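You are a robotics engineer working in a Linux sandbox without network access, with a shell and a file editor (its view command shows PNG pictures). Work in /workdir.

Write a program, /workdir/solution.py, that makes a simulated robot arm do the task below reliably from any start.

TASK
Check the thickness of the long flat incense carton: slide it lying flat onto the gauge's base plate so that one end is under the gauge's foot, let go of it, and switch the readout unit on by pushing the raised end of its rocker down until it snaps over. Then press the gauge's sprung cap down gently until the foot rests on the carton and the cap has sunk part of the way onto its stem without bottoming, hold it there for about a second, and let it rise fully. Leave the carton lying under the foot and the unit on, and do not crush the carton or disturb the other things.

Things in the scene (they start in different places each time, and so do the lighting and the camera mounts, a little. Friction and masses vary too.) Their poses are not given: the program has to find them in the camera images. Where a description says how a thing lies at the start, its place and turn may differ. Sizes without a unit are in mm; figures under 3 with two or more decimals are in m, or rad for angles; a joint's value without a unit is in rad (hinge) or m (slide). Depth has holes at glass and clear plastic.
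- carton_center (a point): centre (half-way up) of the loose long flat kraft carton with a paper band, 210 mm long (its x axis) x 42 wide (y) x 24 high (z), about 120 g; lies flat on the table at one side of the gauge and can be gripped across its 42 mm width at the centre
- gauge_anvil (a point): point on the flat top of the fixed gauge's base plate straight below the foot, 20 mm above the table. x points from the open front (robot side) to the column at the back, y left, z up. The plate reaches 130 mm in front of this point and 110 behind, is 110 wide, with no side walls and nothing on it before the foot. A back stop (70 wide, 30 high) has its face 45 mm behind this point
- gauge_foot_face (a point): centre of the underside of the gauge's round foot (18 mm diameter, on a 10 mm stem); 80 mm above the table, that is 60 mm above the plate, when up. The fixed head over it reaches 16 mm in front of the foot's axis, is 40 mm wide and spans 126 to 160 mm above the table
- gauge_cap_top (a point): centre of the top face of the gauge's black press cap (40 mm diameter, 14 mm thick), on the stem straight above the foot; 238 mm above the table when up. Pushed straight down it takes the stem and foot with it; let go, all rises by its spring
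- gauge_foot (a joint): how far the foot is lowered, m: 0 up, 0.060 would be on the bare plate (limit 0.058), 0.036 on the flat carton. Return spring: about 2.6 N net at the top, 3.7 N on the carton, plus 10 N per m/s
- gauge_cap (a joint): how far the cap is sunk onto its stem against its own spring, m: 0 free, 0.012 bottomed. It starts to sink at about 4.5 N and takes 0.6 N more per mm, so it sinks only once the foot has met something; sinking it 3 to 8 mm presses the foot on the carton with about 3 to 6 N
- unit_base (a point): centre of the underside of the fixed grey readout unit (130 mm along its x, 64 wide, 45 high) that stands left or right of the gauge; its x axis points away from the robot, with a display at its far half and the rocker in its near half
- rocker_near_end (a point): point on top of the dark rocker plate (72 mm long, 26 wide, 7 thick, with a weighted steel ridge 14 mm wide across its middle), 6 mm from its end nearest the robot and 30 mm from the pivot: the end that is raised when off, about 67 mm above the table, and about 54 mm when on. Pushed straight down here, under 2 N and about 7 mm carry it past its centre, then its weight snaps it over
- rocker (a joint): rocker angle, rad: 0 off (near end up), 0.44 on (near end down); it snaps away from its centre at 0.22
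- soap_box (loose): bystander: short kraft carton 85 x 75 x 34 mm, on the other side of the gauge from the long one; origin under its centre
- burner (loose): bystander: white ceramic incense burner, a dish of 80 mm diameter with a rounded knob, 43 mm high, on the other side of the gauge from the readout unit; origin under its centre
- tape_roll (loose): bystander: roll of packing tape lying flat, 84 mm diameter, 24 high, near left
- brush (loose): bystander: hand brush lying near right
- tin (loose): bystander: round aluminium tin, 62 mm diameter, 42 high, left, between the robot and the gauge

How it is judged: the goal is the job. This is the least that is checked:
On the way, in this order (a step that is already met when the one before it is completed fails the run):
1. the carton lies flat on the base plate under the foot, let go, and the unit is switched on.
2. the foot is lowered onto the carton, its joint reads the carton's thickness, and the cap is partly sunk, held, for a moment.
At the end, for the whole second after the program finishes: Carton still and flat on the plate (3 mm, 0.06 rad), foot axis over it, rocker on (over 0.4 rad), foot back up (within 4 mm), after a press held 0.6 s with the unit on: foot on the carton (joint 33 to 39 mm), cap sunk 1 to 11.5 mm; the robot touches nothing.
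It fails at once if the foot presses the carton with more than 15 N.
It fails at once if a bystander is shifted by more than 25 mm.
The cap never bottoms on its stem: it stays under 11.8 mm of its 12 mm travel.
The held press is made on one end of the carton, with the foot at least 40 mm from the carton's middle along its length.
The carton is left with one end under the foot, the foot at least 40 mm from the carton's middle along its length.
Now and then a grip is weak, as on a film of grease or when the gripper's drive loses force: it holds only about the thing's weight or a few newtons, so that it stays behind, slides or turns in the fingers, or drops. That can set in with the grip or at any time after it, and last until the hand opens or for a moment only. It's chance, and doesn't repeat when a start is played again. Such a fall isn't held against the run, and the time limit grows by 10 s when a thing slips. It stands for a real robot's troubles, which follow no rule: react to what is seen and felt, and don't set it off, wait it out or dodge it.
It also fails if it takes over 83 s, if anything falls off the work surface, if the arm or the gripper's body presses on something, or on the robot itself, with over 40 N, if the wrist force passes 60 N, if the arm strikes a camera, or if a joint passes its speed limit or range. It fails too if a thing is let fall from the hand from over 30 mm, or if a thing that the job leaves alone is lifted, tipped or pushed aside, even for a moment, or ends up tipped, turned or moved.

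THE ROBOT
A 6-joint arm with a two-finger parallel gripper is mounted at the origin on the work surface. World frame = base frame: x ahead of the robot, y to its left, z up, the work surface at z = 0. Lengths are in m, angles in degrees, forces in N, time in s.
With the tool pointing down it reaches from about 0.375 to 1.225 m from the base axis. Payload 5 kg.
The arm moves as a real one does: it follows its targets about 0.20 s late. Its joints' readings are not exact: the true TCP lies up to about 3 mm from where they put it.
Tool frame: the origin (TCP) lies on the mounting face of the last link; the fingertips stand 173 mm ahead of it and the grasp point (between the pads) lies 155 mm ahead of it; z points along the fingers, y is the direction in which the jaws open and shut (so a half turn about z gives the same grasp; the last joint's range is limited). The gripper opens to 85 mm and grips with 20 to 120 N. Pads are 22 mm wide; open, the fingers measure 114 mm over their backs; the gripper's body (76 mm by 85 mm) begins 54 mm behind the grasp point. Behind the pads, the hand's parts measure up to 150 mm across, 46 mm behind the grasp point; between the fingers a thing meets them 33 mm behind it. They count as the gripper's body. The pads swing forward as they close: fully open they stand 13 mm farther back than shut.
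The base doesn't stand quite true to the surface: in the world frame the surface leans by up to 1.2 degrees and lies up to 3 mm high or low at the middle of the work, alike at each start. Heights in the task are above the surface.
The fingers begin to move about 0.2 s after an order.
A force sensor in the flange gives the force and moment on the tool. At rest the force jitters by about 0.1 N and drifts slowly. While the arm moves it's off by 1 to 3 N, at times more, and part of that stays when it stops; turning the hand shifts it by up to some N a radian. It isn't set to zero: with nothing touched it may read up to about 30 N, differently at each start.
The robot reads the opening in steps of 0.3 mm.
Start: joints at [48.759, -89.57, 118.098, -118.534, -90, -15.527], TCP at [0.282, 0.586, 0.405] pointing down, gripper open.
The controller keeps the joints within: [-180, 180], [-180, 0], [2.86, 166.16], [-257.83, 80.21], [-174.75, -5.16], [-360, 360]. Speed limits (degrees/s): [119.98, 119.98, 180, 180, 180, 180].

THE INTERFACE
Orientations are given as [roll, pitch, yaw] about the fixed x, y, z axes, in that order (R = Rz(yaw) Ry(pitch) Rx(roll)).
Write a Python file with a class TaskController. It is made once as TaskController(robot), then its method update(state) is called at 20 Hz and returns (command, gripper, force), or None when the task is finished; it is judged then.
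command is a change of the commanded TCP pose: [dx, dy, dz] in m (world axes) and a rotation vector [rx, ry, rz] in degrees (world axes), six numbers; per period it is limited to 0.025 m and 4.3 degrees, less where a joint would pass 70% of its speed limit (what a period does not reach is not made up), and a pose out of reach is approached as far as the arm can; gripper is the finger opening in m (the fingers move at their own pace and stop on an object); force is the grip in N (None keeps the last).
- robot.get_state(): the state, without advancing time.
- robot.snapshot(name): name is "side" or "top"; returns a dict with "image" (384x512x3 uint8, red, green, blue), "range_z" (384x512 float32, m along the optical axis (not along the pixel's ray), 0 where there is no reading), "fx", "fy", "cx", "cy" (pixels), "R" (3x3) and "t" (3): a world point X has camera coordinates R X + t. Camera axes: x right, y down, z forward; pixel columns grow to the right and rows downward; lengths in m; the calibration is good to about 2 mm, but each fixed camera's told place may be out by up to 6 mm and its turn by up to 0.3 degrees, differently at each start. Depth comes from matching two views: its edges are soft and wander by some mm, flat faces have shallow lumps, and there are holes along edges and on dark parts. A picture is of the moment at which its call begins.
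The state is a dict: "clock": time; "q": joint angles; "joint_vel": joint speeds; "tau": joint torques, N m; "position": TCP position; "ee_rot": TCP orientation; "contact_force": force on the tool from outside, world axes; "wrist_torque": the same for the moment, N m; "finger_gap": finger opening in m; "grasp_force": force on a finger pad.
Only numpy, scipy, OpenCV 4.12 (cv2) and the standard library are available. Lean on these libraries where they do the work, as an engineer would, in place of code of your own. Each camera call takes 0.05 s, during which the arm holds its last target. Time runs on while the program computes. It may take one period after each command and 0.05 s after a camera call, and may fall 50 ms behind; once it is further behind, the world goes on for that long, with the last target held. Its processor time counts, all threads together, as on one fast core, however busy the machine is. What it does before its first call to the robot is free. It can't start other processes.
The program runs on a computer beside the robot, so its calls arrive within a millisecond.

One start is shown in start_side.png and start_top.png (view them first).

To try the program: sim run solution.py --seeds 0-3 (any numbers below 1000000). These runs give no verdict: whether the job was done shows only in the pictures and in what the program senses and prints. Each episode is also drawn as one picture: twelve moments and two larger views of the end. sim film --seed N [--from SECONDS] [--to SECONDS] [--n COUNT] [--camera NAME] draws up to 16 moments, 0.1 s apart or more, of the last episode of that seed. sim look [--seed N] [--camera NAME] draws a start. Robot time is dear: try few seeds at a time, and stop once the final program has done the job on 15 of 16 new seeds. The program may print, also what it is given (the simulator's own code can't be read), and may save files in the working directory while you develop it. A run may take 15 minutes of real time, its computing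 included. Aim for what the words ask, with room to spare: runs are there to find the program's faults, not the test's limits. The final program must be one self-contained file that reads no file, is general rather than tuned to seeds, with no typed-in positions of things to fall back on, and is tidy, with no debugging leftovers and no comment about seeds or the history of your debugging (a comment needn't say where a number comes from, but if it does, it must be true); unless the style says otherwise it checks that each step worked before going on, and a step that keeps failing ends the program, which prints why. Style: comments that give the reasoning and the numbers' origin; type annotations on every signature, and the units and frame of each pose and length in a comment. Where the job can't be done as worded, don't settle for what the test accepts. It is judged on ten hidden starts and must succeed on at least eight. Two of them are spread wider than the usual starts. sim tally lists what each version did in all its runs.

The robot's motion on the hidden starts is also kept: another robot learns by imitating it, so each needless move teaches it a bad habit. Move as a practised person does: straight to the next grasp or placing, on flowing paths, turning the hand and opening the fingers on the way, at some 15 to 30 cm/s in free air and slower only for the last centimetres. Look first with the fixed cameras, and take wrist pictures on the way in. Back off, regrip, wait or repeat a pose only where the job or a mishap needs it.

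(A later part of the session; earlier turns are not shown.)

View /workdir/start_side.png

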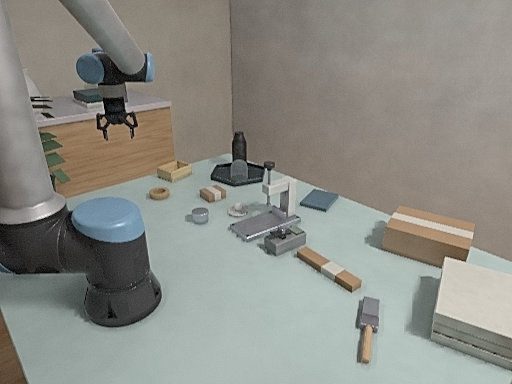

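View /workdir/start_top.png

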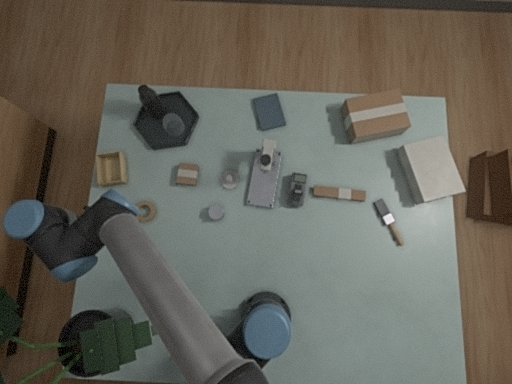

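```bash
cd /workdir; mkdir -p logs; cat > exp1.py <<'E'
import numpy as np,cv2,pickle,sys
from scipy.optimize import least_squares
from scipy.spatial.transform import Rotation as Rot
sys.path.insert(0,'/workdir')
E
sed -n '/^def cloud/,/^if __name/p' v2.py | sed '$d' >> exp1.py
sed -n '/^def hmap/,/^if __name/p' p1.py | sed '$d' >> exp1.py
cat >> exp1.py <<'E'
class TaskController:
    def __init__(s,r):
        s.r=r;s.log=[];s.pics={};s.tag='';s.gap=.07;s.g=s.run()
    def update(s,st):
        s.st=st
        try: c=next(s.g)
        except StopIteration:
            pickle.dump((s.log,s.pics),open('/workdir/logs/exp1.pkl','wb'));return None
        s.log.append((s.tag,st,s.pose.copy(),s.meas()));return c,s.gap,30
    def world(s,p):
        R=s.R@Rot.from_euler('xyz',[np.pi,0,p[3]]).as_matrix();return s.o+s.R@(p[:3]+[0,0,.173]),R
    def meas(s):
        R=s.R.T@Rot.from_euler('xyz',s.st['ee_rot'],degrees=True).as_matrix()
        return np.r_[s.R.T@(s.st['position']-s.o)+R[:,2]*.173,np.arctan2(R[1,0],R[0,0])]
    def step(s,p):
        x,R=s.world(p);c=np.r_[x-s.x,Rot.from_matrix(R@s.Rc.T).as_rotvec(degrees=True)];s.x,s.Rc,s.pose=x,R,p.copy();return c
    def glide(s,tag,legs,until=None):
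        s.tag=tag;P=np.array([s.pose]+[l[0] for l in legs]);d=np.diff(P,axis=0)
        T=np.r_[0,np.cumsum(np.maximum(np.linalg.norm(d[:,:3],axis=1)/[l[1] for l in legs],abs(d[:,3])/1.1))]
        t=np.arange(-.4,T[-1]+.45,.05);w=np.hanning(10)[1:-1];w/=w.sum()
        for p in np.array([np.convolve(np.interp(t,T,c),w,'valid') for c in P.T]).T:
            if until and until(): return True
            yield s.step(p)
    def wait(s,tag,n):
        s.tag=tag
        for _ in range(n): yield s.step(s.pose)
    def pic(s,n): s.pics[n]=({c:s.r.snapshot(c) for c in('top','side')},s.st)
    def run(s):
        o={};cs=[]
        for n in('top','side'):
            d=[s.r.snapshot(n) for _ in range(3)];a=dict(d[0]);Z=np.stack([a['range_z'] for a in d]);c=(Z>0).sum(0);a['range_z']=np.where(c>=2,Z.sum(0)/np.maximum(c,1),0)
            P,ok=cloud(a);c,_=plane(P,ok);cs.append(c)
            nrm=np.array([-c[0],-c[1],1]);nrm/=np.linalg.norm(nrm);ex=np.cross([0,1,0],nrm);ex/=np.linalg.norm(ex);R=np.c_[ex,np.cross(nrm,ex),nrm]
            P=(P-[0,0,c[2]])@R;o[n]=P[ok&(P[...,0]>.3)&(P[...,0]<1)&(abs(P[...,1])<.75)&(P[...,2]>-.02)&(P[...,2]<.27)]
        c=np.mean(cs,0);nrm=np.array([-c[0],-c[1],1]);nrm/=np.linalg.norm(nrm);ex=np.cross([0,1,0],nrm);ex/=np.linalg.norm(ex);s.R=np.c_[ex,np.cross(nrm,ex),nrm];s.o=np.array([0,0,c[2]])
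        H=hmap(o['top']);Y=np.radians(np.arange(-50,51,5));res=[]
        for p,B in((find(H,.24,.11,.02,.007,Y)[1],[[-.12,.12,-.055,.055,-.02,.02]]),(find(H,.13,.064,.056,.018,Y)[1],[[-.065,.065,-.032,.032,-.02,.045]]),(find(H,.21,.042,.024,.007,np.radians(np.arange(-90,90,5)))[1],[[-.105,.105,-.021,.021,-.02,.024]])):
            a=fit(o['top'],B,p);res.append((a+fit(o['side'],B,a,.015))/2)
        g,u,c=res;print(res,s.r.get_state()['clock'])
        at=lambda f,x,y,z:np.array([f[0]+x*np.cos(f[2])-y*np.sin(f[2]),f[1]+x*np.sin(f[2])+y*np.cos(f[2]),z,f[2]])
        g[:2]=at(g,.01,0,0)[:2]
        s.x=s.st['position'].copy();s.Rc=Rot.from_euler('xyz',s.st['ee_rot'],degrees=True).as_matrix();s.pose=s.meas()
        yield from s.glide('reach',[(at(c,-.005,0,.07),.28),(at(c,-.005,0,.03),.15),(at(c,-.005,0,.005),.06)])
        yield from s.wait('w',4);s.gap=0
        yield from s.wait('close',20)
        yield from s.glide('carry',[(at(c,-.005,0,.1),.15),(at(g,-.16,.1,.1),.25),(at(g,-.16,0,.07),.2),(at(g,-.125,0,.03),.1)])
        yield from s.wait('w',10);f0=s.st['contact_force'][2]
        yield from s.glide('land',[(at(g,-.125,0,.019),.005)],lambda:s.st['contact_force'][2]-f0>3)
        z=s.meas()[2]
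        yield from s.wait('w',10)
        yield from s.glide('relieve',[(at(g,-.125,0,z),.005)])
        yield from s.wait('w',6)
        yield from s.glide('slide',[(at(g,-.085,0,z),.04)])
        yield from s.wait('w',6);s.pic('held');s.gap=.062
        yield from s.wait('open',15);s.pic('open')
        yield from s.glide('up',[(at(g,-.09,0,.09),.15)]);s.gap=0
        yield from s.glide('torocker',[(at(u,-.054,0,.1),.2),(at(u,-.054,0,.078),.08)])
        yield from s.wait('w',10);s.pic('overrocker');f0=s.st['contact_force'][2]
        yield from s.glide('rocker',[(at(u,-.054,0,.048),.01)],lambda:s.st['contact_force'][2]-f0>4)
        yield from s.wait('w',6);s.pic('onrocker')
        yield from s.glide('tocap',[(at(u,-.06,0,.12),.15),(at(g,-.07,.08,.26),.25),(at(g,0,0,.265),.2),(at(g,0,0,.248),.06)])
        yield from s.wait('w',10);s.pic('overcap');f0=s.st['contact_force'][2]
        yield from s.glide('cap',[(at(g,0,0,.21),.025),(at(g,0,0,.192),.01)],lambda:s.st['contact_force'][2]-f0>7)
        yield from s.wait('hold',20);s.pic('oncap')
        yield from s.glide('rise',[(at(g,0,0,.26),.06)])
        yield from s.wait('w',10);s.pic('end')
E
sim run exp1.py --seeds 2; cat > pl.py <<'E'
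import pickle,numpy as np,sys
np.set_printoptions(precision=2,suppress=True,linewidth=200,sign=' ',floatmode='fixed')
log,pics=pickle.load(open(sys.argv[1],'rb'));f0=log[0][1]['contact_force'];t0=log[0][1]['wrist_torque']
a,b,k=map(float,sys.argv[2:5])
for i,(tag,st,p,m) in enumerate(log):
    if a<=st['clock']<=b and i%k==0: print(f"{st['clock']:.2f} {tag:8s} z={m[2]*1e3:6.2f} err",(p-m)[:3]*1e3,'F',st['contact_force']-f0,'T',(st['wrist_torque']-t0),f"{st['finger_gap']*1e3:.1f} {st['grasp_force']:.1f} q3={st['q'][2]:.0f}")
E
python3 pl.py logs/exp1.pkl 0 99 2
```

```text
seed 2: ran (34.05 s, 0.1 s of it while the program computed)
  peaks (forces smoothed over 0.04 s; joint_speed as a share of its limit): {'wrist_N': 55.67, 'joint_speed': 0.44}
  printed:
    [array([ 0.57114488,  0.08090391, -0.24174509]), array([ 0.57560994,  0.22884487, -0.34615861]), array([ 0.49782991, -0.24637243,  1.30619435])] 0.4
seed 2 drawn, picture: /workdir/pics/film_13_2.png
1 run
0.00 reach    z=234.58 err [ 0.00  0.00  0.00] F [ 0.00  0.00  0.00] T [ 0.00  0.00  0.00] 85.3 0.0 q3=118
0.50 reach    z=234.59 err [ 0.08 -0.33 -0.08] F [-0.11 -0.35 -0.14] T [-0.04 -0.00 -0.01] 85.3 0.0 q3=118
0.60 reach    z=234.57 err [ 1.43 -5.68 -1.12] F [ 0.01 -0.00 -0.19] T [ 0.04 -0.00  0.02] 85.3 0.0 q3=118
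0.70 reach    z=234.46 err [  5.23 -20.99  -4.20] F [ 0.56  1.24  0.13] T [ 0.12  0.03  0.01] 73.1 0.0 q3=118
0.80 reach    z=233.35 err [ 10.26 -40.39  -7.97] F [-0.69  1.34  1.07] T [ 0.19  0.04  0.00] 70.1 0.0 q3=118
0.90 reach    z=230.87 err [ 13.47 -53.76 -10.75] F [ 0.02  0.59  0.54] T [ 0.19  0.06 -0.00] 70.1 0.0 q3=120
1.00 reach    z=226.89 err [ 14.81 -59.81 -12.02] F [-0.24  1.41  1.17] T [ 0.11  0.02  0.01] 70.1 0.0 q3=121
1.10 reach    z=222.10 err [ 15.20 -62.03 -12.49] F [ 0.10  0.03  0.47] T [ 0.04  0.01  0.01] 70.1 0.0 q3=123
1.20 reach    z=217.10 err [ 15.28 -62.77 -12.74] F [-1.18  0.32 -0.18] T [ 0.02  0.00 -0.01] 70.1 0.0 q3=125
1.30 reach    z=211.86 err [ 15.26 -62.96 -12.76] F [ 0.08 -1.37 -0.35] T [ 0.00  0.02 -0.01] 70.1 0.0 q3=127
1.40 reach    z=206.63 err [ 15.26 -63.05 -12.78] F [ 1.02 -0.97 -1.62] T [ 0.01  0.01 -0.01] 70.1 0.0 q3=129
1.50 reach    z=201.41 err [ 15.21 -63.04 -12.81] F [ 0.83 -0.69 -1.07] T [ 0.01  0.01 -0.00] 70.1 0.0 q3=131
1.60 reach    z=196.15 err [ 15.17 -63.05 -12.81] F [ 0.33  1.44 -0.43] T [-0.01 -0.01  0.01] 70.1 0.0 q3=133
1.70 reach    z=190.87 err [ 15.17 -63.04 -12.79] F [ 0.10 -0.35 -0.79] T [-0.01  0.01  0.01] 70.1 0.0 q3=135
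1.80 reach    z=185.57 err [ 15.15 -63.04 -12.75] F [-0.32  0.20 -0.22] T [-0.02  0.01  0.01] 70.1 0.0 q3=136
1.90 reach    z=180.24 err [ 15.19 -63.06 -12.66] F [-0.61 -0.01  1.94] T [-0.02  0.00  0.01] 70.1 0.0 q3=138
2.00 reach    z=175.00 err [ 15.15 -63.11 -12.69] F [-1.50  1.58 -0.48] T [ 0.01  0.02 -0.01] 70.1 0.0 q3=139
2.10 reach    z=169.72 err [ 15.16 -63.13 -12.66] F [ 0.52  0.43 -0.72] T [ 0.00 -0.00 -0.00] 70.1 0.0 q3=140
2.20 reach    z=164.43 err [ 15.14 -63.22 -12.63] F [-0.51  1.45 -0.90] T [-0.01  0.01 -0.00] 70.1 0.0 q3=141
2.30 reach    z=159.15 err [ 15.17 -63.28 -12.60] F [ 1.10  0.25  0.16] T [ 0.01 -0.00 -0.01] 70.1 0.0 q3=142
2.40 reach    z=153.86 err [ 15.16 -63.32 -12.56] F [-1.13  0.90  0.51] T [-0.02 -0.01  0.02] 70.1 0.0 q3=143
2.50 reach    z=148.68 err [ 15.07 -63.40 -12.64] F [-0.01  0.04 -0.17] T [-0.01  0.01 -0.00] 70.1 0.0 q3=144
2.60 reach    z=143.29 err [ 15.17 -63.47 -12.50] F [ 0.42  0.21  0.61] T [ 0.00  0.01  0.01] 70.1 0.0 q3=144
2.70 reach    z=138.06 err [ 15.17 -63.54 -12.53] F [-0.43 -0.19  0.02] T [-0.01  0.01  0.00] 70.1 0.0 q3=145
2.80 reach    z=132.84 err [ 15.17 -63.60 -12.56] F [-0.85  0.28 -1.80] T [ 0.00  0.02 -0.01] 70.1 0.0 q3=145
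2.90 reach    z=127.59 err [ 15.17 -63.61 -12.57] F [-1.12  1.84 -0.71] T [-0.01  0.03 -0.01] 70.1 0.0 q3=145
3.00 reach    z=122.37 err [ 15.18 -63.68 -12.61] F [ 0.38 -0.21  0.82] T [ 0.01  0.00 -0.01] 70.1 0.0 q3=145
3.10 reach    z=117.15 err [ 15.23 -63.73 -12.64] F [ 0.48  1.01 -0.66] T [-0.02  0.01 -0.00] 70.1 0.0 q3=145
3.20 reach    z=111.94 err [ 15.26 -63.72 -12.69] F [-0.66 -0.12  0.45] T [-0.02  0.02 -0.00] 70.1 0.0 q3=144
3.30 reach    z=106.78 err [ 15.26 -63.72 -12.78] F [ 0.37 -0.92  0.55] T [-0.01  0.01 -0.01] 70.1 0.0 q3=144
3.40 reach    z=101.55 err [ 15.33 -63.71 -12.80] F [ 0.15  0.56  0.34] T [-0.02  0.01 -0.01] 70.1 0.0 q3=143
3.50 reach    z= 96.34 err [ 15.36 -63.72 -12.85] F [-0.01  0.45  0.49] T [-0.01  0.04 -0.02] 70.1 0.0 q3=142
3.60 reach    z= 91.07 err [ 15.42 -63.60 -12.88] F [-0.20  0.26  0.66] T [-0.01  0.04  0.01] 70.1 0.0 q3=141
3.70 reach    z= 85.92 err [ 14.59 -60.39 -14.14] F [ 0.16 -0.53  0.64] T [-0.03  0.01 -0.02] 70.1 0.0 q3=140
3.80 reach    z= 80.51 err [ 11.52 -48.26 -18.58] F [ 0.41  1.21  1.77] T [-0.08 -0.01  0.00] 70.1 0.0 q3=139
3.90 reach    z= 74.03 err [  6.67 -29.09 -25.46] F [ 0.02  0.04  1.37] T [-0.18 -0.04  0.00] 70.1 0.0 q3=138
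4.00 reach    z= 64.91 err [  2.69 -12.95 -29.40] F [ 1.38  0.28  0.63] T [-0.21 -0.03 -0.01] 70.1 0.0 q3=137
4.10 reach    z= 52.98 err [  0.82  -4.72 -26.94] F [ 0.72 -1.08  0.17] T [-0.13 -0.02  0.02] 70.1 0.0 q3=137
4.20 reach    z= 40.74 err [  0.22  -1.56 -21.34] F [-0.42  0.48  0.60] T [-0.07 -0.01  0.01] 70.1 0.0 q3=137
4.30 reach    z= 30.58 err [  0.07  -0.52 -17.13] F [ 1.04  0.12 -0.18] T [-0.06  0.03 -0.01] 70.1 0.0 q3=137
4.40 reach    z= 22.69 err [  0.00  -0.18 -14.26] F [ 0.36  0.35  0.13] T [-0.03  0.03  0.01] 70.1 0.0 q3=138
4.50 reach    z= 16.17 err [ -0.01  -0.04 -10.48] F [-0.57  1.47  0.93] T [-0.04  0.01  0.00] 70.1 0.0 q3=138
4.60 reach    z= 10.99 err [-0.03  0.04 -5.97] F [ 0.50  0.19  0.46] T [-0.02  0.00 -0.00] 70.1 0.0 q3=138
4.70 reach    z=  7.54 err [ 0.02 -0.03 -2.54] F [ 0.28 -0.42  0.65] T [-0.03  0.01 -0.01] 70.1 0.0 q3=138
4.80 w        z=  5.92 err [ 0.02 -0.08 -0.92] F [ 0.77  0.25  0.04] T [-0.05  0.01  0.02] 70.1 0.0 q3=138
4.90 w        z=  5.32 err [-0.02 -0.02 -0.32] F [ 0.57  0.14  0.07] T [-0.02  0.01 -0.00] 70.1 0.0 q3=138
5.00 close    z=  5.14 err [-0.02 -0.05 -0.14] F [ 0.66  0.32  0.11] T [-0.03  0.02  0.00] 70.1 0.0 q3=138
5.10 close    z=  5.04 err [-0.03 -0.01 -0.04] F [ 0.86  0.08  0.21] T [-0.02  0.02  0.01] 70.1 0.0 q3=138
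5.20 close    z=  5.04 err [-0.03 -0.02 -0.04] F [ 0.73  0.48 -0.08] T [-0.05  0.01  0.00] 64.4 0.0 q3=138
5.30 close    z=  5.03 err [-0.04  0.00 -0.03] F [ 0.46  0.65  1.39] T [ 0.09  0.22  0.01] 49.5 0.7 q3=138
5.40 close    z=  5.19 err [-0.20  0.12 -0.19] F [-0.15  1.18  4.86] T [ 0.20  0.22 -0.00] 41.1 30.5 q3=138
5.50 close    z=  5.21 err [-0.19  0.15 -0.21] F [ 0.01  1.12  4.62] T [ 0.23  0.18  0.00] 41.1 30.5 q3=138
5.60 close    z=  5.24 err [-0.21  0.16 -0.24] F [ 0.16  1.26  4.65] T [ 0.20  0.20 -0.01] 41.1 30.5 q3=138
5.70 close    z=  5.21 err [-0.20  0.10 -0.21] F [ 0.16  1.10  4.98] T [ 0.22  0.21  0.02] 41.1 30.5 q3=138
5.80 close    z=  5.22 err [-0.19  0.16 -0.22] F [ 0.10  1.04  4.91] T [ 0.20  0.20  0.02] 41.1 30.5 q3=138
5.90 close    z=  5.18 err [-0.16  0.09 -0.18] F [-0.05  1.36  4.75] T [ 0.20  0.19  0.02] 41.1 30.5 q3=138
6.00 carry    z=  5.21 err [-0.17  0.13 -0.21] F [ 0.13  1.26  4.70] T [ 0.21  0.21  0.01] 41.1 30.5 q3=138
6.10 carry    z=  5.21 err [-0.19  0.12  0.87] F [ 0.13  1.21  4.86] T [ 0.20  0.21  0.00] 41.1 30.5 q3=138
6.20 carry    z=  5.25 err [-0.13  0.09  6.71] F [ 1.04  0.33 -1.00] T [-0.06 -0.02  0.02] 41.1 30.4 q3=138
6.30 carry    z=  6.50 err [ 0.07 -0.07 17.44] F [ 1.31 -0.39 -2.22] T [-0.04  0.02 -0.02] 41.1 30.5 q3=138
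6.40 carry    z= 11.45 err [ 0.16 -0.21 27.30] F [-0.35 -0.19 -2.73] T [-0.02  0.03 -0.00] 41.1 30.5 q3=138
6.50 carry    z= 21.17 err [ 0.09 -0.10 32.58] F [-0.05 -0.64 -2.42] T [-0.03  0.04  0.00] 41.1 30.5 q3=138
6.60 carry    z= 34.04 err [-0.00  0.01 34.71] F [-0.51 -1.06 -2.47] T [-0.03  0.04 -0.00] 41.1 30.5 q3=137
6.70 carry    z= 48.30 err [-0.19  0.87 34.96] F [ 1.06  0.53 -2.95] T [-0.03  0.03 -0.00] 41.1 30.5 q3=137
6.80 carry    z= 62.99 err [-0.89  7.39 31.29] F [ 1.92  0.66 -2.12] T [-0.05  0.04  0.00] 41.1 30.5 q3=136
6.90 carry    z= 77.21 err [-2.53 22.84 22.01] F [-0.14 -0.85 -1.03] T [-0.13  0.02  0.00] 41.1 30.5 q3=136
7.00 carry    z= 88.70 err [-4.44 40.37 11.30] F [ 1.28 -1.84 -0.75] T [-0.22  0.01 -0.01] 41.1 30.5 q3=135
7.10 carry    z= 95.55 err [-5.65 51.55  4.45] F [ 0.35 -1.06 -0.10] T [-0.16 -0.01  0.01] 41.1 30.5 q3=136
7.20 carry    z= 98.53 err [-6.20 56.33  1.47] F [ 0.33 -1.32 -1.18] T [-0.08 -0.00 -0.01] 41.1 30.5 q3=137
7.30 carry    z= 99.58 err [-6.44 58.03  0.42] F [ 0.91 -1.08 -0.27] T [ 0.00 -0.01  0.02] 41.1 30.5 q3=138
7.40 carry    z= 99.91 err [-6.54 58.56  0.09] F [-0.57 -0.76 -1.55] T [ 0.03 -0.01 -0.00] 41.1 30.5 q3=139
7.50 carry    z=100.01 err [-6.58 58.73 -0.01] F [ 0.71 -0.99 -1.75] T [ 0.06 -0.03 -0.02] 41.1 30.5 q3=140
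7.60 carry    z=100.03 err [-6.62 58.79 -0.03] F [ 0.43 -1.79 -0.38] T [ 0.09 -0.05 -0.02] 41.1 30.5 q3=140
7.70 carry    z= 99.99 err [-6.62 58.81  0.01] F [-0.14 -0.69 -2.04] T [ 0.11 -0.05 -0.01] 41.1 30.5 q3=141
7.80 carry    z=100.10 err [-6.73 58.92 -0.10] F [-1.52 -1.55 -0.52] T [ 0.11 -0.07  0.02] 41.1 30.5 q3=142
7.90 carry    z=100.00 err [-6.66 58.84 -0.00] F [-2.98 -3.25 -1.32] T [ 0.13 -0.10 -0.00] 41.1 30.5 q3=142
8.00 carry    z=100.01 err [-6.69 58.91 -0.01] F [-0.94 -1.51 -0.14] T [ 0.13 -0.11  0.01] 41.1 30.5 q3=142
8.10 carry    z= 99.96 err [-6.67 58.94  0.04] F [ 0.31 -2.26  1.12] T [ 0.14 -0.12  0.01] 41.1 30.5 q3=143
8.20 carry    z= 99.94 err [-6.65 58.98  0.06] F [-0.94 -2.34 -0.88] T [ 0.15 -0.17  0.01] 41.1 30.5 q3=143
8.30 carry    z= 99.97 err [-6.68 59.03  0.03] F [-7.23 -4.56 -0.27] T [-1.00  1.41 -0.38] 41.1 30.4 q3=143
8.40 carry    z= 99.82 err [-6.48 59.03  0.18] F [-0.49 -1.61 -1.51] T [ 0.15 -0.24  0.02] 41.1 30.7 q3=143
8.50 carry    z= 99.95 err [-6.69 59.12  0.05] F [-1.25 -3.43 -1.93] T [ 0.16 -0.23  0.02] 41.1 30.7 q3=142
8.60 carry    z=100.00 err [-6.86 56.18 -0.40] F [-0.75 -2.10 -2.71] T [ 0.16 -0.25  0.02] 41.1 30.7 q3=142
8.70 carry    z= 99.96 err [-7.58 40.06 -2.53] F [-1.53 -1.70 -1.85] T [ 0.21 -0.28  0.01] 41.1 30.7 q3=142
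8.80 carry    z= 99.45 err [-8.90  9.85 -6.55] F [-1.68 -0.75 -0.06] T [ 0.38 -0.31  0.05] 41.1 30.7 q3=141
8.90 carry    z= 97.60 err [ -9.99 -18.54 -10.34] F [-1.74  0.83 -1.05] T [ 0.47 -0.30  0.07] 41.1 30.7 q3=141
9.00 carry    z= 93.87 err [-10.56 -34.22 -12.36] F [-3.46  0.29 -0.79] T [ 0.37 -0.33  0.03] 41.1 30.7 q3=142
9.10 carry    z= 88.94 err [-10.48 -39.82 -13.25] F [-2.70 -0.80 -0.97] T [ 0.20 -0.34  0.03] 41.1 30.7 q3=143
9.20 carry    z= 83.48 err [ -7.50 -37.09 -14.06] F [-1.81 -0.32 -3.03] T [ 0.16 -0.31  0.04] 41.1 30.7 q3=144
9.30 carry    z= 77.70 err [ -0.56 -27.05 -15.28] F [-2.44 -1.95 -1.27] T [ 0.06 -0.26  0.02] 41.1 30.7 q3=145
9.40 carry    z= 71.42 err [  7.12 -15.71 -16.45] F [-3.17 -1.57 -0.68] T [ 0.02 -0.23  0.03] 41.1 30.7 q3=146
9.50 carry    z= 64.70 err [ 11.89  -8.64 -17.25] F [-3.21 -2.63 -1.74] T [ 0.03 -0.23  0.07] 41.1 30.7 q3=147
9.60 carry    z= 57.62 err [ 13.88  -5.47 -17.61] F [-2.60 -2.53 -1.61] T [ 0.06 -0.30  0.03] 41.1 30.7 q3=147
9.70 carry    z= 50.29 err [ 13.43  -4.04 -16.43] F [-2.18 -2.18 -0.85] T [ 0.11 -0.30  0.04] 41.1 30.7 q3=147
9.80 carry    z= 43.00 err [ 10.28  -2.79 -12.32] F [-2.71 -2.11 -1.57] T [ 0.13 -0.34  0.01] 41.1 30.7 q3=146
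9.90 carry    z= 36.87 err [ 5.77 -1.49 -6.86] F [-2.60 -2.01 -2.00] T [ 0.13 -0.36  0.03] 41.1 30.7 q3=146
10.00 carry    z= 32.84 err [ 2.55 -0.63 -2.84] F [-2.92 -1.49 -0.87] T [ 0.11 -0.38  0.03] 41.1 30.7 q3=146
10.10 w        z= 31.05 err [ 0.93 -0.19 -1.05] F [-2.50 -1.50 -1.86] T [ 0.14 -0.35  0.04] 41.1 30.7 q3=146
10.20 w        z= 30.32 err [ 0.37 -0.08 -0.32] F [-2.82 -1.72 -1.30] T [ 0.13 -0.34  0.04] 41.1 30.7 q3=146
10.30 w        z= 30.06 err [ 0.21 -0.02 -0.06] F [-2.55 -1.72 -1.63] T [ 0.13 -0.34  0.04] 41.1 30.7 q3=146
10.40 w        z= 30.02 err [ 0.09 -0.01 -0.02] F [-2.88 -1.52 -1.55] T [ 0.13 -0.31  0.03] 41.1 30.7 q3=146
10.50 w        z= 30.00 err [ 0.01  0.02  0.00] F [-2.79 -1.57 -1.42] T [ 0.16 -0.33  0.03] 41.1 30.7 q3=146
10.60 land     z= 29.99 err [ 0.03  0.02  0.01] F [-2.90 -1.61 -1.42] T [ 0.14 -0.32  0.04] 41.1 30.7 q3=146
10.70 land     z= 29.94 err [ 0.06 -0.01  0.03] F [-2.45 -1.47 -1.58] T [ 0.15 -0.32  0.03] 41.1 30.7 q3=146
10.80 land     z= 29.94 err [ 0.04  0.02 -0.18] F [-2.79 -1.58 -1.22] T [ 0.15 -0.32  0.03] 41.1 30.7 q3=146
10.90 land     z= 29.92 err [ 0.04  0.01 -0.55] F [-2.57 -1.62 -1.35] T [ 0.14 -0.31  0.04] 41.1 30.7 q3=146
11.00 land     z= 29.78 err [-0.01 -0.01 -0.91] F [-2.53 -1.68 -1.54] T [ 0.14 -0.33  0.04] 41.1 30.7 q3=146
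11.10 land     z= 29.42 err [ 0.05  0.00 -1.05] F [-2.72 -1.56 -1.38] T [ 0.13 -0.33  0.02] 41.1 30.7 q3=146
11.20 land     z= 28.96 err [ 0.09 -0.04 -1.09] F [-2.52 -1.34 -0.94] T [ 0.13 -0.34  0.03] 41.1 30.7 q3=146
11.30 land     z= 28.54 err [ 0.03  0.01 -1.16] F [-2.79 -1.45 -0.88] T [ 0.13 -0.31  0.04] 41.1 30.7 q3=146
11.40 land     z= 28.00 err [ 0.07  0.01 -1.13] F [-2.52 -1.74 -0.95] T [ 0.15 -0.33  0.04] 41.1 30.7 q3=146
11.50 land     z= 27.49 err [ 0.08  0.01 -1.12] F [-2.99 -2.08 -0.99] T [ 0.13 -0.30  0.03] 41.1 30.7 q3=146
11.60 land     z= 27.03 err [ 0.05 -0.00 -1.15] F [-2.98 -1.62 -1.19] T [ 0.15 -0.32  0.03] 41.1 30.7 q3=146
11.70 land     z= 26.54 err [ 0.03 -0.02 -1.17] F [-2.73 -1.69 -1.18] T [ 0.16 -0.34  0.04] 41.1 30.7 q3=146
11.80 land     z= 26.02 err [ 0.04 -0.01 -1.15] F [-2.73 -1.37 -0.79] T [ 0.12 -0.32  0.06] 41.1 30.7 q3=146
11.90 land     z= 25.50 err [ 0.09  0.01 -1.12] F [-2.51 -1.75 -0.64] T [ 0.12 -0.31  0.04] 41.1 30.7 q3=146
12.00 w        z= 25.13 err [-0.06  0.01 -1.00] F [-5.92 -0.96 11.77] T [ 0.16  0.77 -0.00] 41.1 31.9 q3=146
12.10 w        z= 25.01 err [-0.53  0.07 -0.89] F [-9.80 -0.32 23.49] T [ 0.28  1.87  0.00] 41.1 33.1 q3=146
12.20 w        z= 24.98 err [-0.81  0.09 -0.86] F [-11.72   0.02  28.45] T [ 0.33  2.31 -0.03] 41.1 33.6 q3=146
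12.30 w        z= 24.98 err [-0.91  0.11 -0.85] F [-12.12   0.19  30.00] T [ 0.34  2.45 -0.03] 41.1 33.8 q3=146
12.40 w        z= 24.98 err [-0.97  0.13 -0.86] F [-12.55  -0.05  31.05] T [ 0.33  2.63 -0.02] 41.1 33.9 q3=146
12.50 relieve  z= 24.97 err [-0.92  0.10 -0.84] F [-12.92  -0.18  31.12] T [ 0.33  2.70 -0.05] 41.1 33.9 q3=146
12.60 relieve  z= 24.95 err [-0.92  0.11 -0.82] F [-13.05  -0.11  31.27] T [ 0.33  2.69 -0.01] 41.1 33.9 q3=146
12.70 relieve  z= 25.00 err [-0.98  0.12 -0.77] F [-12.84  -0.25  31.65] T [ 0.33  2.71 -0.04] 41.1 33.9 q3=146
12.80 relieve  z= 24.98 err [-0.93  0.09 -0.45] F [-11.91   0.19  29.73] T [ 0.33  2.48 -0.02] 41.1 33.8 q3=146
12.90 relieve  z= 25.04 err [-0.95  0.12 -0.15] F [-8.25 -0.21 22.30] T [ 0.28  1.38 -0.01] 41.1 33.0 q3=146
13.00 relieve  z= 25.13 err [-0.85  0.09 -0.04] F [-0.99 -1.16  8.49] T [ 0.20 -0.61  0.05] 41.1 31.6 q3=146
13.10 relieve  z= 25.19 err [-0.66  0.08 -0.06] F [-0.75 -1.58  3.77] T [ 0.04 -0.73  0.06] 41.1 31.1 q3=146
13.20 relieve  z= 25.19 err [-0.35  0.04 -0.07] F [-1.53 -1.70  1.79] T [ 0.05 -0.58  0.07] 41.1 31.0 q3=146
13.30 w        z= 25.25 err [-0.29  0.06 -0.12] F [-2.01 -1.65  1.54] T [ 0.05 -0.55  0.05] 41.1 30.9 q3=146
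13.40 w        z= 25.26 err [-0.22  0.03 -0.13] F [-1.77 -1.96  1.42] T [ 0.08 -0.53  0.05] 41.1 30.9 q3=146
13.50 w        z= 25.28 err [-0.25  0.07 -0.15] F [-1.83 -1.88  1.06] T [ 0.07 -0.50  0.07] 41.1 30.9 q3=146
13.60 slide    z= 25.25 err [-0.18  0.04 -0.12] F [-2.05 -1.99  1.13] T [ 0.07 -0.51  0.04] 41.1 30.9 q3=146
13.70 slide    z= 25.25 err [ 0.09 -0.04 -0.12] F [-1.95 -1.98  0.81] T [ 0.05 -0.51  0.05] 41.1 30.9 q3=146
< truncated lines 141-184 >
...-0.39  0.05] 0.0 0.0 q3=134
18.40 torocker z= 97.26 err [  3.20  17.56 -10.67] F [-2.73 -1.27 -0.02] T [ 0.24 -0.37  0.04] 0.0 0.0 q3=133
18.50 torocker z= 94.06 err [  1.20   7.41 -13.20] F [-2.25  0.61 -0.13] T [ 0.25 -0.37  0.04] 0.0 0.0 q3=133
18.60 torocker z= 88.64 err [  0.38   2.69 -10.27] F [-2.77 -1.01 -0.43] T [ 0.18 -0.36  0.05] 0.0 0.0 q3=133
18.70 torocker z= 83.50 err [ 0.13  0.95 -5.50] F [-2.67 -1.92  0.66] T [ 0.13 -0.36  0.04] 0.0 0.0 q3=133
18.80 w        z= 80.21 err [ 0.08  0.35 -2.21] F [-2.53 -0.84  0.26] T [ 0.12 -0.35  0.04] 0.0 0.0 q3=133
18.90 w        z= 78.75 err [ 0.07  0.12 -0.75] F [-2.77 -0.90  0.03] T [ 0.12 -0.34  0.05] 0.0 0.0 q3=133
19.00 w        z= 78.28 err [ 0.01  0.04 -0.28] F [-3.03 -0.94  0.09] T [ 0.11 -0.32  0.05] 0.0 0.0 q3=133
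19.10 w        z= 78.08 err [ 0.02  0.03 -0.08] F [-3.15 -0.94  0.31] T [ 0.11 -0.35  0.03] 0.0 0.0 q3=133
19.20 w        z= 78.07 err [-0.03  0.01 -0.07] F [-3.13 -0.93  0.40] T [ 0.12 -0.35  0.06] 0.0 0.0 q3=133
19.30 rocker   z= 78.02 err [-0.04  0.03 -0.02] F [-2.85 -0.86  0.33] T [ 0.13 -0.37  0.04] 0.0 0.0 q3=133
19.50 rocker   z= 78.05 err [-0.10 -0.01 -0.07] F [-2.94 -0.90  0.23] T [ 0.13 -0.35  0.04] 0.0 0.0 q3=133
19.60 rocker   z= 78.00 err [-0.01  0.01 -0.21] F [-3.05 -0.72  0.28] T [ 0.12 -0.34  0.04] 0.0 0.0 q3=133
19.70 rocker   z= 78.04 err [-0.08 -0.01 -0.86] F [-2.95 -0.96  0.15] T [ 0.11 -0.35  0.05] 0.0 0.0 q3=133
19.80 rocker   z= 77.82 err [-0.07  0.01 -1.57] F [-3.05 -0.89  0.48] T [ 0.13 -0.34  0.05] 0.0 0.0 q3=133
19.90 rocker   z= 77.32 err [-0.05  0.01 -2.07] F [-3.18 -0.79  0.04] T [ 0.12 -0.34  0.04] 0.0 0.0 q3=133
20.00 rocker   z= 76.54 err [-0.08  0.04 -2.29] F [-2.75 -1.12 -0.15] T [ 0.12 -0.35  0.05] 0.0 0.0 q3=133
20.10 rocker   z= 75.62 err [-0.08  0.04 -2.37] F [-3.06 -1.15 -0.28] T [ 0.13 -0.35  0.04] 0.0 0.0 q3=133
20.20 rocker   z= 74.67 err [-0.07  0.01 -2.42] F [-3.11 -0.94 -0.10] T [ 0.13 -0.35  0.03] 0.0 0.0 q3=133
20.30 rocker   z= 73.68 err [-0.10  0.03 -2.43] F [-3.18 -1.42  0.01] T [ 0.13 -0.37  0.04] 0.0 0.0 q3=133
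20.40 rocker   z= 72.66 err [-0.05  0.02 -2.41] F [-2.69 -1.18  0.04] T [ 0.12 -0.34  0.04] 0.0 0.0 q3=133
20.50 rocker   z= 71.67 err [-0.07 -0.02 -2.42] F [-2.81 -1.08 -0.00] T [ 0.12 -0.35  0.02] 0.0 0.0 q3=133
20.60 rocker   z= 70.66 err [-0.07  0.00 -2.41] F [-2.72 -1.18 -0.01] T [ 0.15 -0.36  0.05] 0.0 0.0 q3=133
20.70 rocker   z= 69.70 err [-0.08  0.02 -2.45] F [-2.54 -0.96 -0.05] T [ 0.13 -0.32  0.04] 0.0 0.0 q3=133
20.80 rocker   z= 68.65 err [-0.05  0.02 -2.40] F [-2.89 -1.46  0.29] T [ 0.13 -0.35  0.03] 0.0 0.0 q3=133
20.90 rocker   z= 67.65 err [-0.05  0.03 -2.40] F [-3.28 -1.99  0.49] T [ 0.12 -0.35  0.05] 0.0 0.0 q3=133
21.00 rocker   z= 66.68 err [-0.05 -0.03 -2.43] F [-2.77 -1.05  0.42] T [ 0.13 -0.34  0.06] 0.0 0.0 q3=134
21.10 rocker   z= 65.69 err [-0.07 -0.02 -2.44] F [-2.45 -0.50  0.11] T [ 0.11 -0.37  0.05] 0.0 0.0 q3=134
21.20 rocker   z= 64.68 err [-0.04 -0.00 -2.43] F [-3.70 -1.07  0.50] T [ 0.14 -0.27  0.03] 0.0 0.1 q3=134
21.30 rocker   z= 63.61 err [ 0.04 -0.01 -2.36] F [-3.43 -0.53  0.23] T [ 0.15 -0.29  0.04] 0.0 0.1 q3=134
21.40 rocker   z= 62.66 err [-0.06 -0.01 -2.41] F [-3.03 -1.23  0.08] T [ 0.13 -0.29  0.04] 0.0 0.1 q3=134
21.50 rocker   z= 61.67 err [-0.06 -0.00 -2.42] F [-2.60 -1.05  0.37] T [ 0.13 -0.29  0.06] 0.0 0.1 q3=134
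21.60 rocker   z= 60.65 err [-0.04  0.03 -2.40] F [-3.32 -1.38  0.64] T [ 0.12 -0.31  0.04] 0.0 0.1 q3=134
21.70 rocker   z= 59.60 err [ 0.01 -0.01 -2.35] F [-2.92 -1.59  1.02] T [ 0.15 -0.33  0.06] 0.0 0.0 q3=134
21.80 rocker   z= 58.66 err [-0.04 -0.01 -2.41] F [-2.83 -1.61  0.23] T [ 0.13 -0.34  0.04] 0.0 0.0 q3=134
21.90 rocker   z= 57.66 err [-0.06  0.03 -2.41] F [-2.62 -2.11  0.43] T [ 0.14 -0.34  0.05] 0.0 0.0 q3=134
22.00 rocker   z= 56.65 err [-0.06  0.03 -2.40] F [-2.42 -2.09  0.36] T [ 0.13 -0.33  0.06] 0.0 0.0 q3=134
22.10 rocker   z= 55.63 err [-0.01  0.00 -2.38] F [-2.50 -1.88  0.34] T [ 0.14 -0.37  0.07] 0.0 0.0 q3=134
22.20 rocker   z= 54.68 err [-0.08  0.03 -2.43] F [-2.97 -1.17  0.61] T [ 0.14 -0.33  0.04] 0.0 0.0 q3=134
22.30 rocker   z= 53.71 err [-0.10  0.01 -2.46] F [-2.53 -1.18  0.61] T [ 0.12 -0.33  0.05] 0.0 0.0 q3=134
22.40 w        z= 52.80 err [-0.15 -0.02 -2.05] F [-7.92 -2.26 12.11] T [-0.07  1.07  0.01] 0.0 6.2 q3=134
22.50 w        z= 52.28 err [-0.36 -0.08 -1.53] F [-20.71  -4.27  34.00] T [-0.74  4.46 -0.08] 0.0 18.2 q3=134
22.60 w        z= 52.05 err [-0.44 -0.13 -1.30] F [-26.81  -5.57  44.41] T [-1.16  6.20 -0.13] 0.0 23.9 q3=134
22.70 tocap    z= 51.97 err [-0.46 -0.13 -1.22] F [-28.69  -5.97  47.93] T [-1.34  6.74 -0.17] 0.0 25.6 q3=134
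22.90 tocap    z= 51.92 err [-0.47 -0.16 -0.98] F [-29.59  -6.06  49.06] T [-1.38  6.97 -0.15] 0.0 26.3 q3=134
23.00 tocap    z= 52.01 err [-0.75 -0.06  1.94] F [-29.43  -6.20  48.77] T [-1.39  6.89 -0.15] 0.0 26.1 q3=134
23.10 tocap    z= 52.34 err [-1.37  0.19 10.69] F [-20.41  -5.12  31.39] T [-1.05  4.44 -0.09] 0.0 16.9 q3=134
23.20 tocap    z= 54.47 err [-1.81  0.64 22.43] F [-2.68 -1.52 -0.69] T [ 0.13 -0.35  0.05] 0.0 0.0 q3=134
23.30 tocap    z= 61.60 err [-2.35  0.94 30.24] F [-3.21 -1.11 -0.95] T [ 0.13 -0.37  0.04] 0.0 0.0 q3=134
23.40 tocap    z= 73.10 err [-2.63  0.32 34.08] F [-2.82 -0.46 -0.55] T [ 0.13 -0.36  0.05] 0.0 0.0 q3=133
23.50 tocap    z= 86.81 err [-1.73 -3.84 37.68] F [-3.33 -1.59  0.53] T [ 0.14 -0.36  0.03] 0.0 0.0 q3=133
23.60 tocap    z=101.87 err [  0.28 -12.02  42.75] F [-2.07 -1.26  0.07] T [ 0.18 -0.33  0.03] 0.0 0.0 q3=132
23.70 tocap    z=118.74 err [  2.37 -20.34  47.57] F [-2.39 -0.56  0.10] T [ 0.23 -0.34  0.03] 0.0 0.0 q3=132
23.80 tocap    z=137.87 err [  3.52 -25.24  50.32] F [-2.26 -1.49  1.23] T [ 0.21 -0.31  0.04] 0.0 0.0 q3=131
23.90 tocap    z=158.61 err [  3.87 -27.29  51.46] F [-3.79 -0.76  0.23] T [ 0.15 -0.33  0.02] 0.0 0.0 q3=130
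24.00 tocap    z=180.03 err [  4.07 -28.07  51.67] F [-3.34 -2.36 -0.96] T [ 0.14 -0.34  0.05] 0.0 0.0 q3=129
24.10 tocap    z=201.81 err [  5.43 -29.44  47.73] F [-2.21 -1.43 -0.73] T [ 0.14 -0.33  0.04] 0.0 0.0 q3=128
24.20 tocap    z=223.06 err [  9.37 -32.77  35.92] F [-2.63 -2.14  1.66] T [ 0.16 -0.32  0.03] 0.0 0.0 q3=127
24.30 tocap    z=241.03 err [ 14.62 -37.09  20.57] F [-3.19 -1.31  0.16] T [ 0.16 -0.28  0.02] 0.0 0.0 q3=125
24.40 tocap    z=252.85 err [ 18.36 -40.13   9.70] F [-3.33 -1.48  0.44] T [ 0.17 -0.29  0.02] 0.0 0.0 q3=125
24.50 tocap    z=258.69 err [ 20.20 -41.49   4.78] F [-2.91 -2.03  0.94] T [ 0.17 -0.28  0.04] 0.0 0.0 q3=124
24.60 tocap    z=261.43 err [ 19.93 -40.09   2.22] F [-2.40 -1.01  0.21] T [ 0.11 -0.31  0.03] 0.0 0.0 q3=123
24.70 tocap    z=262.82 err [ 16.18 -32.47  -1.40] F [-3.51 -2.73 -1.53] T [ 0.10 -0.36  0.02] 0.0 0.0 q3=123
24.80 tocap    z=263.15 err [  9.79 -19.89  -6.55] F [-2.21 -1.40 -0.60] T [ 0.05 -0.39  0.03] 0.0 0.0 q3=122
24.90 tocap    z=261.47 err [ 4.32 -9.07 -9.88] F [-1.98 -1.27  0.38] T [ 0.03 -0.39  0.05] 0.0 0.0 q3=122
25.00 tocap    z=257.84 err [ 1.49 -3.39 -9.09] F [-2.23 -0.47  0.04] T [ 0.05 -0.36  0.04] 0.0 0.0 q3=122
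25.10 tocap    z=253.56 err [ 0.49 -1.18 -5.53] F [-2.37 -1.59  0.03] T [ 0.10 -0.34  0.03] 0.0 0.0 q3=122
25.20 tocap    z=250.41 err [ 0.21 -0.38 -2.41] F [-2.38 -1.07 -0.83] T [ 0.11 -0.33  0.04] 0.0 0.0 q3=123
25.30 w        z=248.88 err [ 0.03 -0.11 -0.88] F [-2.72 -1.06 -0.80] T [ 0.15 -0.32  0.04] 0.0 0.0 q3=123
25.40 w        z=248.33 err [-0.02 -0.04 -0.33] F [-2.72 -1.17 -0.13] T [ 0.14 -0.32  0.03] 0.0 0.0 q3=123
25.50 w        z=248.12 err [-0.01 -0.03 -0.12] F [-3.18 -1.33  0.08] T [ 0.13 -0.32  0.03] 0.0 0.0 q3=123
25.60 w        z=248.06 err [-0.03 -0.01 -0.06] F [-2.95 -1.66  0.20] T [ 0.13 -0.32  0.04] 0.0 0.0 q3=123
25.70 w        z=248.03 err [-0.04  0.01 -0.03] F [-3.18 -1.21  0.14] T [ 0.13 -0.32  0.04] 0.0 0.0 q3=123
25.90 cap      z=248.06 err [-0.06 -0.01 -0.06] F [-2.76 -1.59  0.01] T [ 0.12 -0.32  0.03] 0.0 0.0 q3=123
26.00 cap      z=248.01 err [-0.04  0.01 -0.19] F [-2.84 -1.31  0.06] T [ 0.13 -0.32  0.03] 0.0 0.0 q3=123
26.10 cap      z=248.01 err [-0.06  0.00 -1.17] F [-2.88 -1.49  0.13] T [ 0.14 -0.33  0.04] 0.0 0.0 q3=123
26.20 cap      z=247.79 err [-0.06  0.00 -2.95] F [-2.93 -1.60  0.18] T [ 0.12 -0.32  0.04] 0.0 0.0 q3=123
26.30 cap      z=246.98 err [-0.08  0.03 -4.60] F [-3.21 -1.61  0.04] T [ 0.14 -0.32  0.03] 0.0 0.0 q3=123
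26.40 cap      z=245.32 err [-0.08  0.05 -5.45] F [-3.25 -1.35  0.03] T [ 0.14 -0.32  0.03] 0.0 0.0 q3=123
26.50 cap      z=243.17 err [-0.04  0.00 -5.79] F [-2.97 -1.37  0.01] T [ 0.13 -0.32  0.04] 0.0 0.0 q3=123
26.60 cap      z=240.79 err [-0.06  0.02 -5.91] F [-3.06 -1.96 -0.01] T [ 0.15 -0.33  0.03] 0.0 0.0 q3=123
26.70 cap      z=238.34 err [-0.08  0.05 -5.97] F [-3.04 -1.78 -0.15] T [ 0.15 -0.33  0.05] 0.0 0.0 q3=123
26.80 cap      z=235.84 err [-0.06  0.01 -5.97] F [-3.01 -1.67  0.81] T [ 0.11 -0.32  0.06] 0.0 0.0 q3=124
26.90 cap      z=233.46 err [-0.12  0.02 -6.09] F [-4.41 -1.66  3.52] T [ 0.18  0.17  0.02] 0.0 1.5 q3=124
27.00 cap      z=231.00 err [-0.10  0.01 -6.13] F [-5.12 -1.02  2.73] T [ 0.18  0.22  0.05] 0.0 1.5 q3=124
27.10 cap      z=228.51 err [-0.10  0.01 -6.13] F [-4.61 -0.96  3.12] T [ 0.14  0.27  0.03] 0.0 1.5 q3=124
27.20 cap      z=226.00 err [-0.09 -0.01 -6.12] F [-4.58 -1.55  2.70] T [ 0.16  0.30  0.02] 0.0 1.6 q3=124
27.30 cap      z=223.47 err [-0.07  0.02 -6.09] F [-4.97 -1.40  3.66] T [ 0.14  0.35  0.01] 0.0 1.6 q3=125
27.40 cap      z=220.96 err [-0.04 -0.01 -6.09] F [-5.54 -1.45  3.89] T [ 0.13  0.38  0.03] 0.0 1.6 q3=125
27.50 cap      z=218.54 err [-0.10  0.02 -6.09] F [-4.93 -1.68  3.70] T [ 0.11  0.43  0.05] 0.0 1.7 q3=125
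27.60 cap      z=215.97 err [-0.08  0.05 -5.55] F [-5.67 -2.14  3.66] T [ 0.11  0.48  0.03] 0.0 1.7 q3=125
27.70 cap      z=213.61 err [-0.07 -0.01 -4.60] F [-5.29 -1.42  3.97] T [ 0.08  0.49  0.03] 0.0 1.7 q3=125
27.80 cap      z=211.47 err [-0.00  0.01 -3.52] F [-4.94 -1.63  3.75] T [ 0.09  0.51  0.03] 0.0 1.7 q3=125
27.90 cap      z=209.89 err [-0.03  0.02 -2.94] F [-5.54 -1.65  4.00] T [ 0.10  0.52  0.04] 0.0 1.7 q3=125
28.00 cap      z=208.63 err [-0.03  0.00 -2.68] F [-5.16 -1.23  3.59] T [ 0.09  0.56  0.02] 0.0 1.8 q3=125
28.10 cap      z=207.52 err [-0.03  0.01 -2.57] F [-5.55 -1.33  4.06] T [ 0.13  0.60  0.04] 0.0 1.8 q3=126
28.20 cap      z=206.46 err [ 0.01  0.02 -2.51] F [-5.64 -1.48  4.22] T [ 0.08  0.61  0.04] 0.0 1.8 q3=126
28.30 cap      z=205.42 err [ 0.02 -0.01 -2.47] F [-5.92 -1.60  4.06] T [ 0.09  0.61  0.02] 0.0 1.8 q3=126
28.40 cap      z=204.45 err [ 0.00 -0.00 -2.50] F [-5.60 -1.24  3.91] T [ 0.07  0.66  0.03] 0.0 1.8 q3=126
28.50 cap      z=203.40 err [-0.01  0.02 -2.45] F [-5.57 -1.50  4.15] T [ 0.09  0.66  0.03] 0.0 1.8 q3=126
28.60 cap      z=202.42 err [ 0.02 -0.00 -2.47] F [-5.70 -1.65  3.97] T [ 0.10  0.68  0.02] 0.0 1.8 q3=126
28.70 cap      z=201.44 err [-0.01  0.02 -2.49] F [-5.43 -2.28  4.42] T [ 0.08  0.71  0.04] 0.0 1.9 q3=126
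28.80 cap      z=200.43 err [-0.01  0.02 -2.48] F [-5.49 -2.04  4.56] T [ 0.08  0.72  0.04] 0.0 1.9 q3=126
28.90 cap      z=199.45 err [-0.01  0.02 -2.50] F [-6.08 -1.48  4.53] T [ 0.06  0.73  0.03] 0.0 1.9 q3=126
29.00 cap      z=198.41 err [ 0.01  0.02 -2.46] F [-6.00 -1.69  4.71] T [ 0.08  0.77  0.05] 0.0 2.2 q3=126
29.10 cap      z=197.47 err [-0.02  0.02 -2.52] F [-6.39 -1.89  5.46] T [ 0.09  0.96  0.03] 0.0 2.5 q3=126
29.20 cap      z=196.49 err [ 0.01  0.04 -2.54] F [-7.33 -2.10  6.49] T [ 0.10  1.05 -0.00] 0.0 2.8 q3=126
29.30 cap      z=195.50 err [-0.01  0.03 -2.50] F [-7.84 -2.15  6.38] T [ 0.11  1.16  0.02] 0.0 3.1 q3=126
29.40 hold     z=194.57 err [-0.04  0.01 -1.96] F [-8.18 -1.40  7.28] T [ 0.10  1.28  0.02] 0.0 3.4 q3=126
29.50 hold     z=193.68 err [-0.03  0.03 -1.07] F [-8.20 -1.49  8.05] T [ 0.11  1.33  0.00] 0.0 3.6 q3=126
29.60 hold     z=193.12 err [-0.01 -0.01 -0.51] F [-9.06 -1.70  8.32] T [ 0.12  1.41 -0.00] 0.0 3.8 q3=126
29.70 hold     z=192.99 err [-0.05  0.04 -0.38] F [-8.69 -1.40  8.06] T [ 0.10  1.42  0.02] 0.0 3.8 q3=126
29.80 hold     z=192.93 err [-0.05  0.02 -0.32] F [-9.00 -1.53  8.18] T [ 0.11  1.46  0.03] 0.0 3.8 q3=126
29.90 hold     z=192.88 err [-0.03  0.03 -0.28] F [-9.01 -1.60  8.28] T [ 0.12  1.47  0.02] 0.0 3.9 q3=126
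30.00 hold     z=192.88 err [-0.02  0.03 -0.27] F [-9.27 -1.47  8.49] T [ 0.11  1.47  0.03] 0.0 3.9 q3=126
30.10 hold     z=192.88 err [-0.04  0.00 -0.27] F [-9.06 -1.47  8.21] T [ 0.12  1.46  0.01] 0.0 3.9 q3=126
30.20 hold     z=192.84 err [-0.00  0.03 -0.23] F [-8.96 -1.68  8.32] T [ 0.12  1.47  0.02] 0.0 3.9 q3=126
30.30 hold     z=192.91 err [-0.05 -0.00 -0.30] F [-8.86 -1.35  8.30] T [ 0.13  1.45  0.00] 0.0 3.9 q3=126
30.40 rise     z=192.87 err [-0.05  0.03 -0.26] F [-8.92 -1.85  8.12] T [ 0.12  1.45  0.00] 0.0 3.9 q3=126
30.60 rise     z=192.83 err [-0.03  0.04 -0.15] F [-8.98 -1.47  8.23] T [ 0.12  1.48  0.02] 0.0 3.9 q3=126
30.70 rise     z=192.89 err [-0.06  0.07  1.00] F [-9.34 -1.54  8.25] T [ 0.11  1.46  0.01] 0.0 3.9 q3=126
30.80 rise     z=193.09 err [-0.04  0.05  4.45] F [-8.77 -1.69  8.07] T [ 0.13  1.37 -0.00] 0.0 3.8 q3=126
30.90 rise     z=194.19 err [ 0.05  0.01  8.92] F [-8.24 -2.03  7.12] T [ 0.16  1.24  0.03] 0.0 3.4 q3=126
31.00 rise     z=197.15 err [ 0.05 -0.05 11.95] F [-6.97 -1.62  5.01] T [ 0.18  0.94  0.02] 0.0 2.5 q3=126
31.10 rise     z=201.73 err [-0.04 -0.03 13.38] F [-4.92 -1.26  2.42] T [ 0.28  0.35  0.04] 0.0 1.5 q3=126
31.20 rise     z=207.23 err [-0.05 -0.01 13.88] F [-4.04 -1.22  2.13] T [ 0.31  0.29  0.04] 0.0 1.4 q3=126
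31.30 rise     z=213.04 err [-0.08  0.00 14.06] F [-3.79 -1.29  2.37] T [ 0.34  0.22  0.04] 0.0 1.3 q3=125
31.40 rise     z=219.02 err [-0.12 -0.01 14.09] F [-4.09 -0.27  2.00] T [ 0.35  0.11  0.02] 0.0 1.2 q3=125
31.50 rise     z=225.02 err [-0.15 -0.01 14.09] F [-3.78 -0.96  1.59] T [ 0.37  0.03  0.04] 0.0 1.2 q3=124
31.60 rise     z=231.01 err [-0.12 -0.02 14.10] F [-3.25 -1.12  1.32] T [ 0.39 -0.10  0.02] 0.0 1.1 q3=124
31.70 rise     z=236.90 err [-0.10  0.03 14.16] F [-2.59 -1.44 -0.08] T [ 0.12 -0.34  0.03] 0.0 0.0 q3=124
31.80 rise     z=242.90 err [-0.10  0.02 13.32] F [-2.21 -1.99 -0.53] T [ 0.14 -0.32  0.02] 0.0 0.0 q3=123
31.90 rise     z=248.72 err [-0.12  0.04 10.46] F [-2.87 -1.33 -0.32] T [ 0.16 -0.32  0.03] 0.0 0.0 q3=123
32.00 rise     z=253.89 err [-0.12  0.04  6.07] F [-3.12 -1.46 -0.66] T [ 0.15 -0.33  0.04] 0.0 0.0 q3=122
32.10 rise     z=257.37 err [-0.14  0.04  2.63] F [-2.98 -1.66 -0.62] T [ 0.14 -0.33  0.04] 0.0 0.0 q3=122
32.20 w        z=259.05 err [-0.11  0.02  0.95] F [-2.84 -1.18 -0.48] T [ 0.15 -0.33  0.04] 0.0 0.0 q3=122
32.30 w        z=259.74 err [-0.09  0.05  0.26] F [-2.50 -1.21 -0.51] T [ 0.13 -0.33  0.04] 0.0 0.0 q3=122
32.40 w        z=259.91 err [-0.03 -0.02  0.09] F [-2.64 -1.54 -0.75] T [ 0.15 -0.32  0.04] 0.0 0.0 q3=122
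32.50 w        z=260.02 err [-0.06 -0.00 -0.02] F [-2.96 -1.46 -0.79] T [ 0.14 -0.33  0.02] 0.0 0.0 q3=122
32.60 w        z=260.02 err [-0.03 -0.02 -0.02] F [-2.78 -1.40 -0.41] T [ 0.15 -0.34  0.05] 0.0 0.0 q3=122
```

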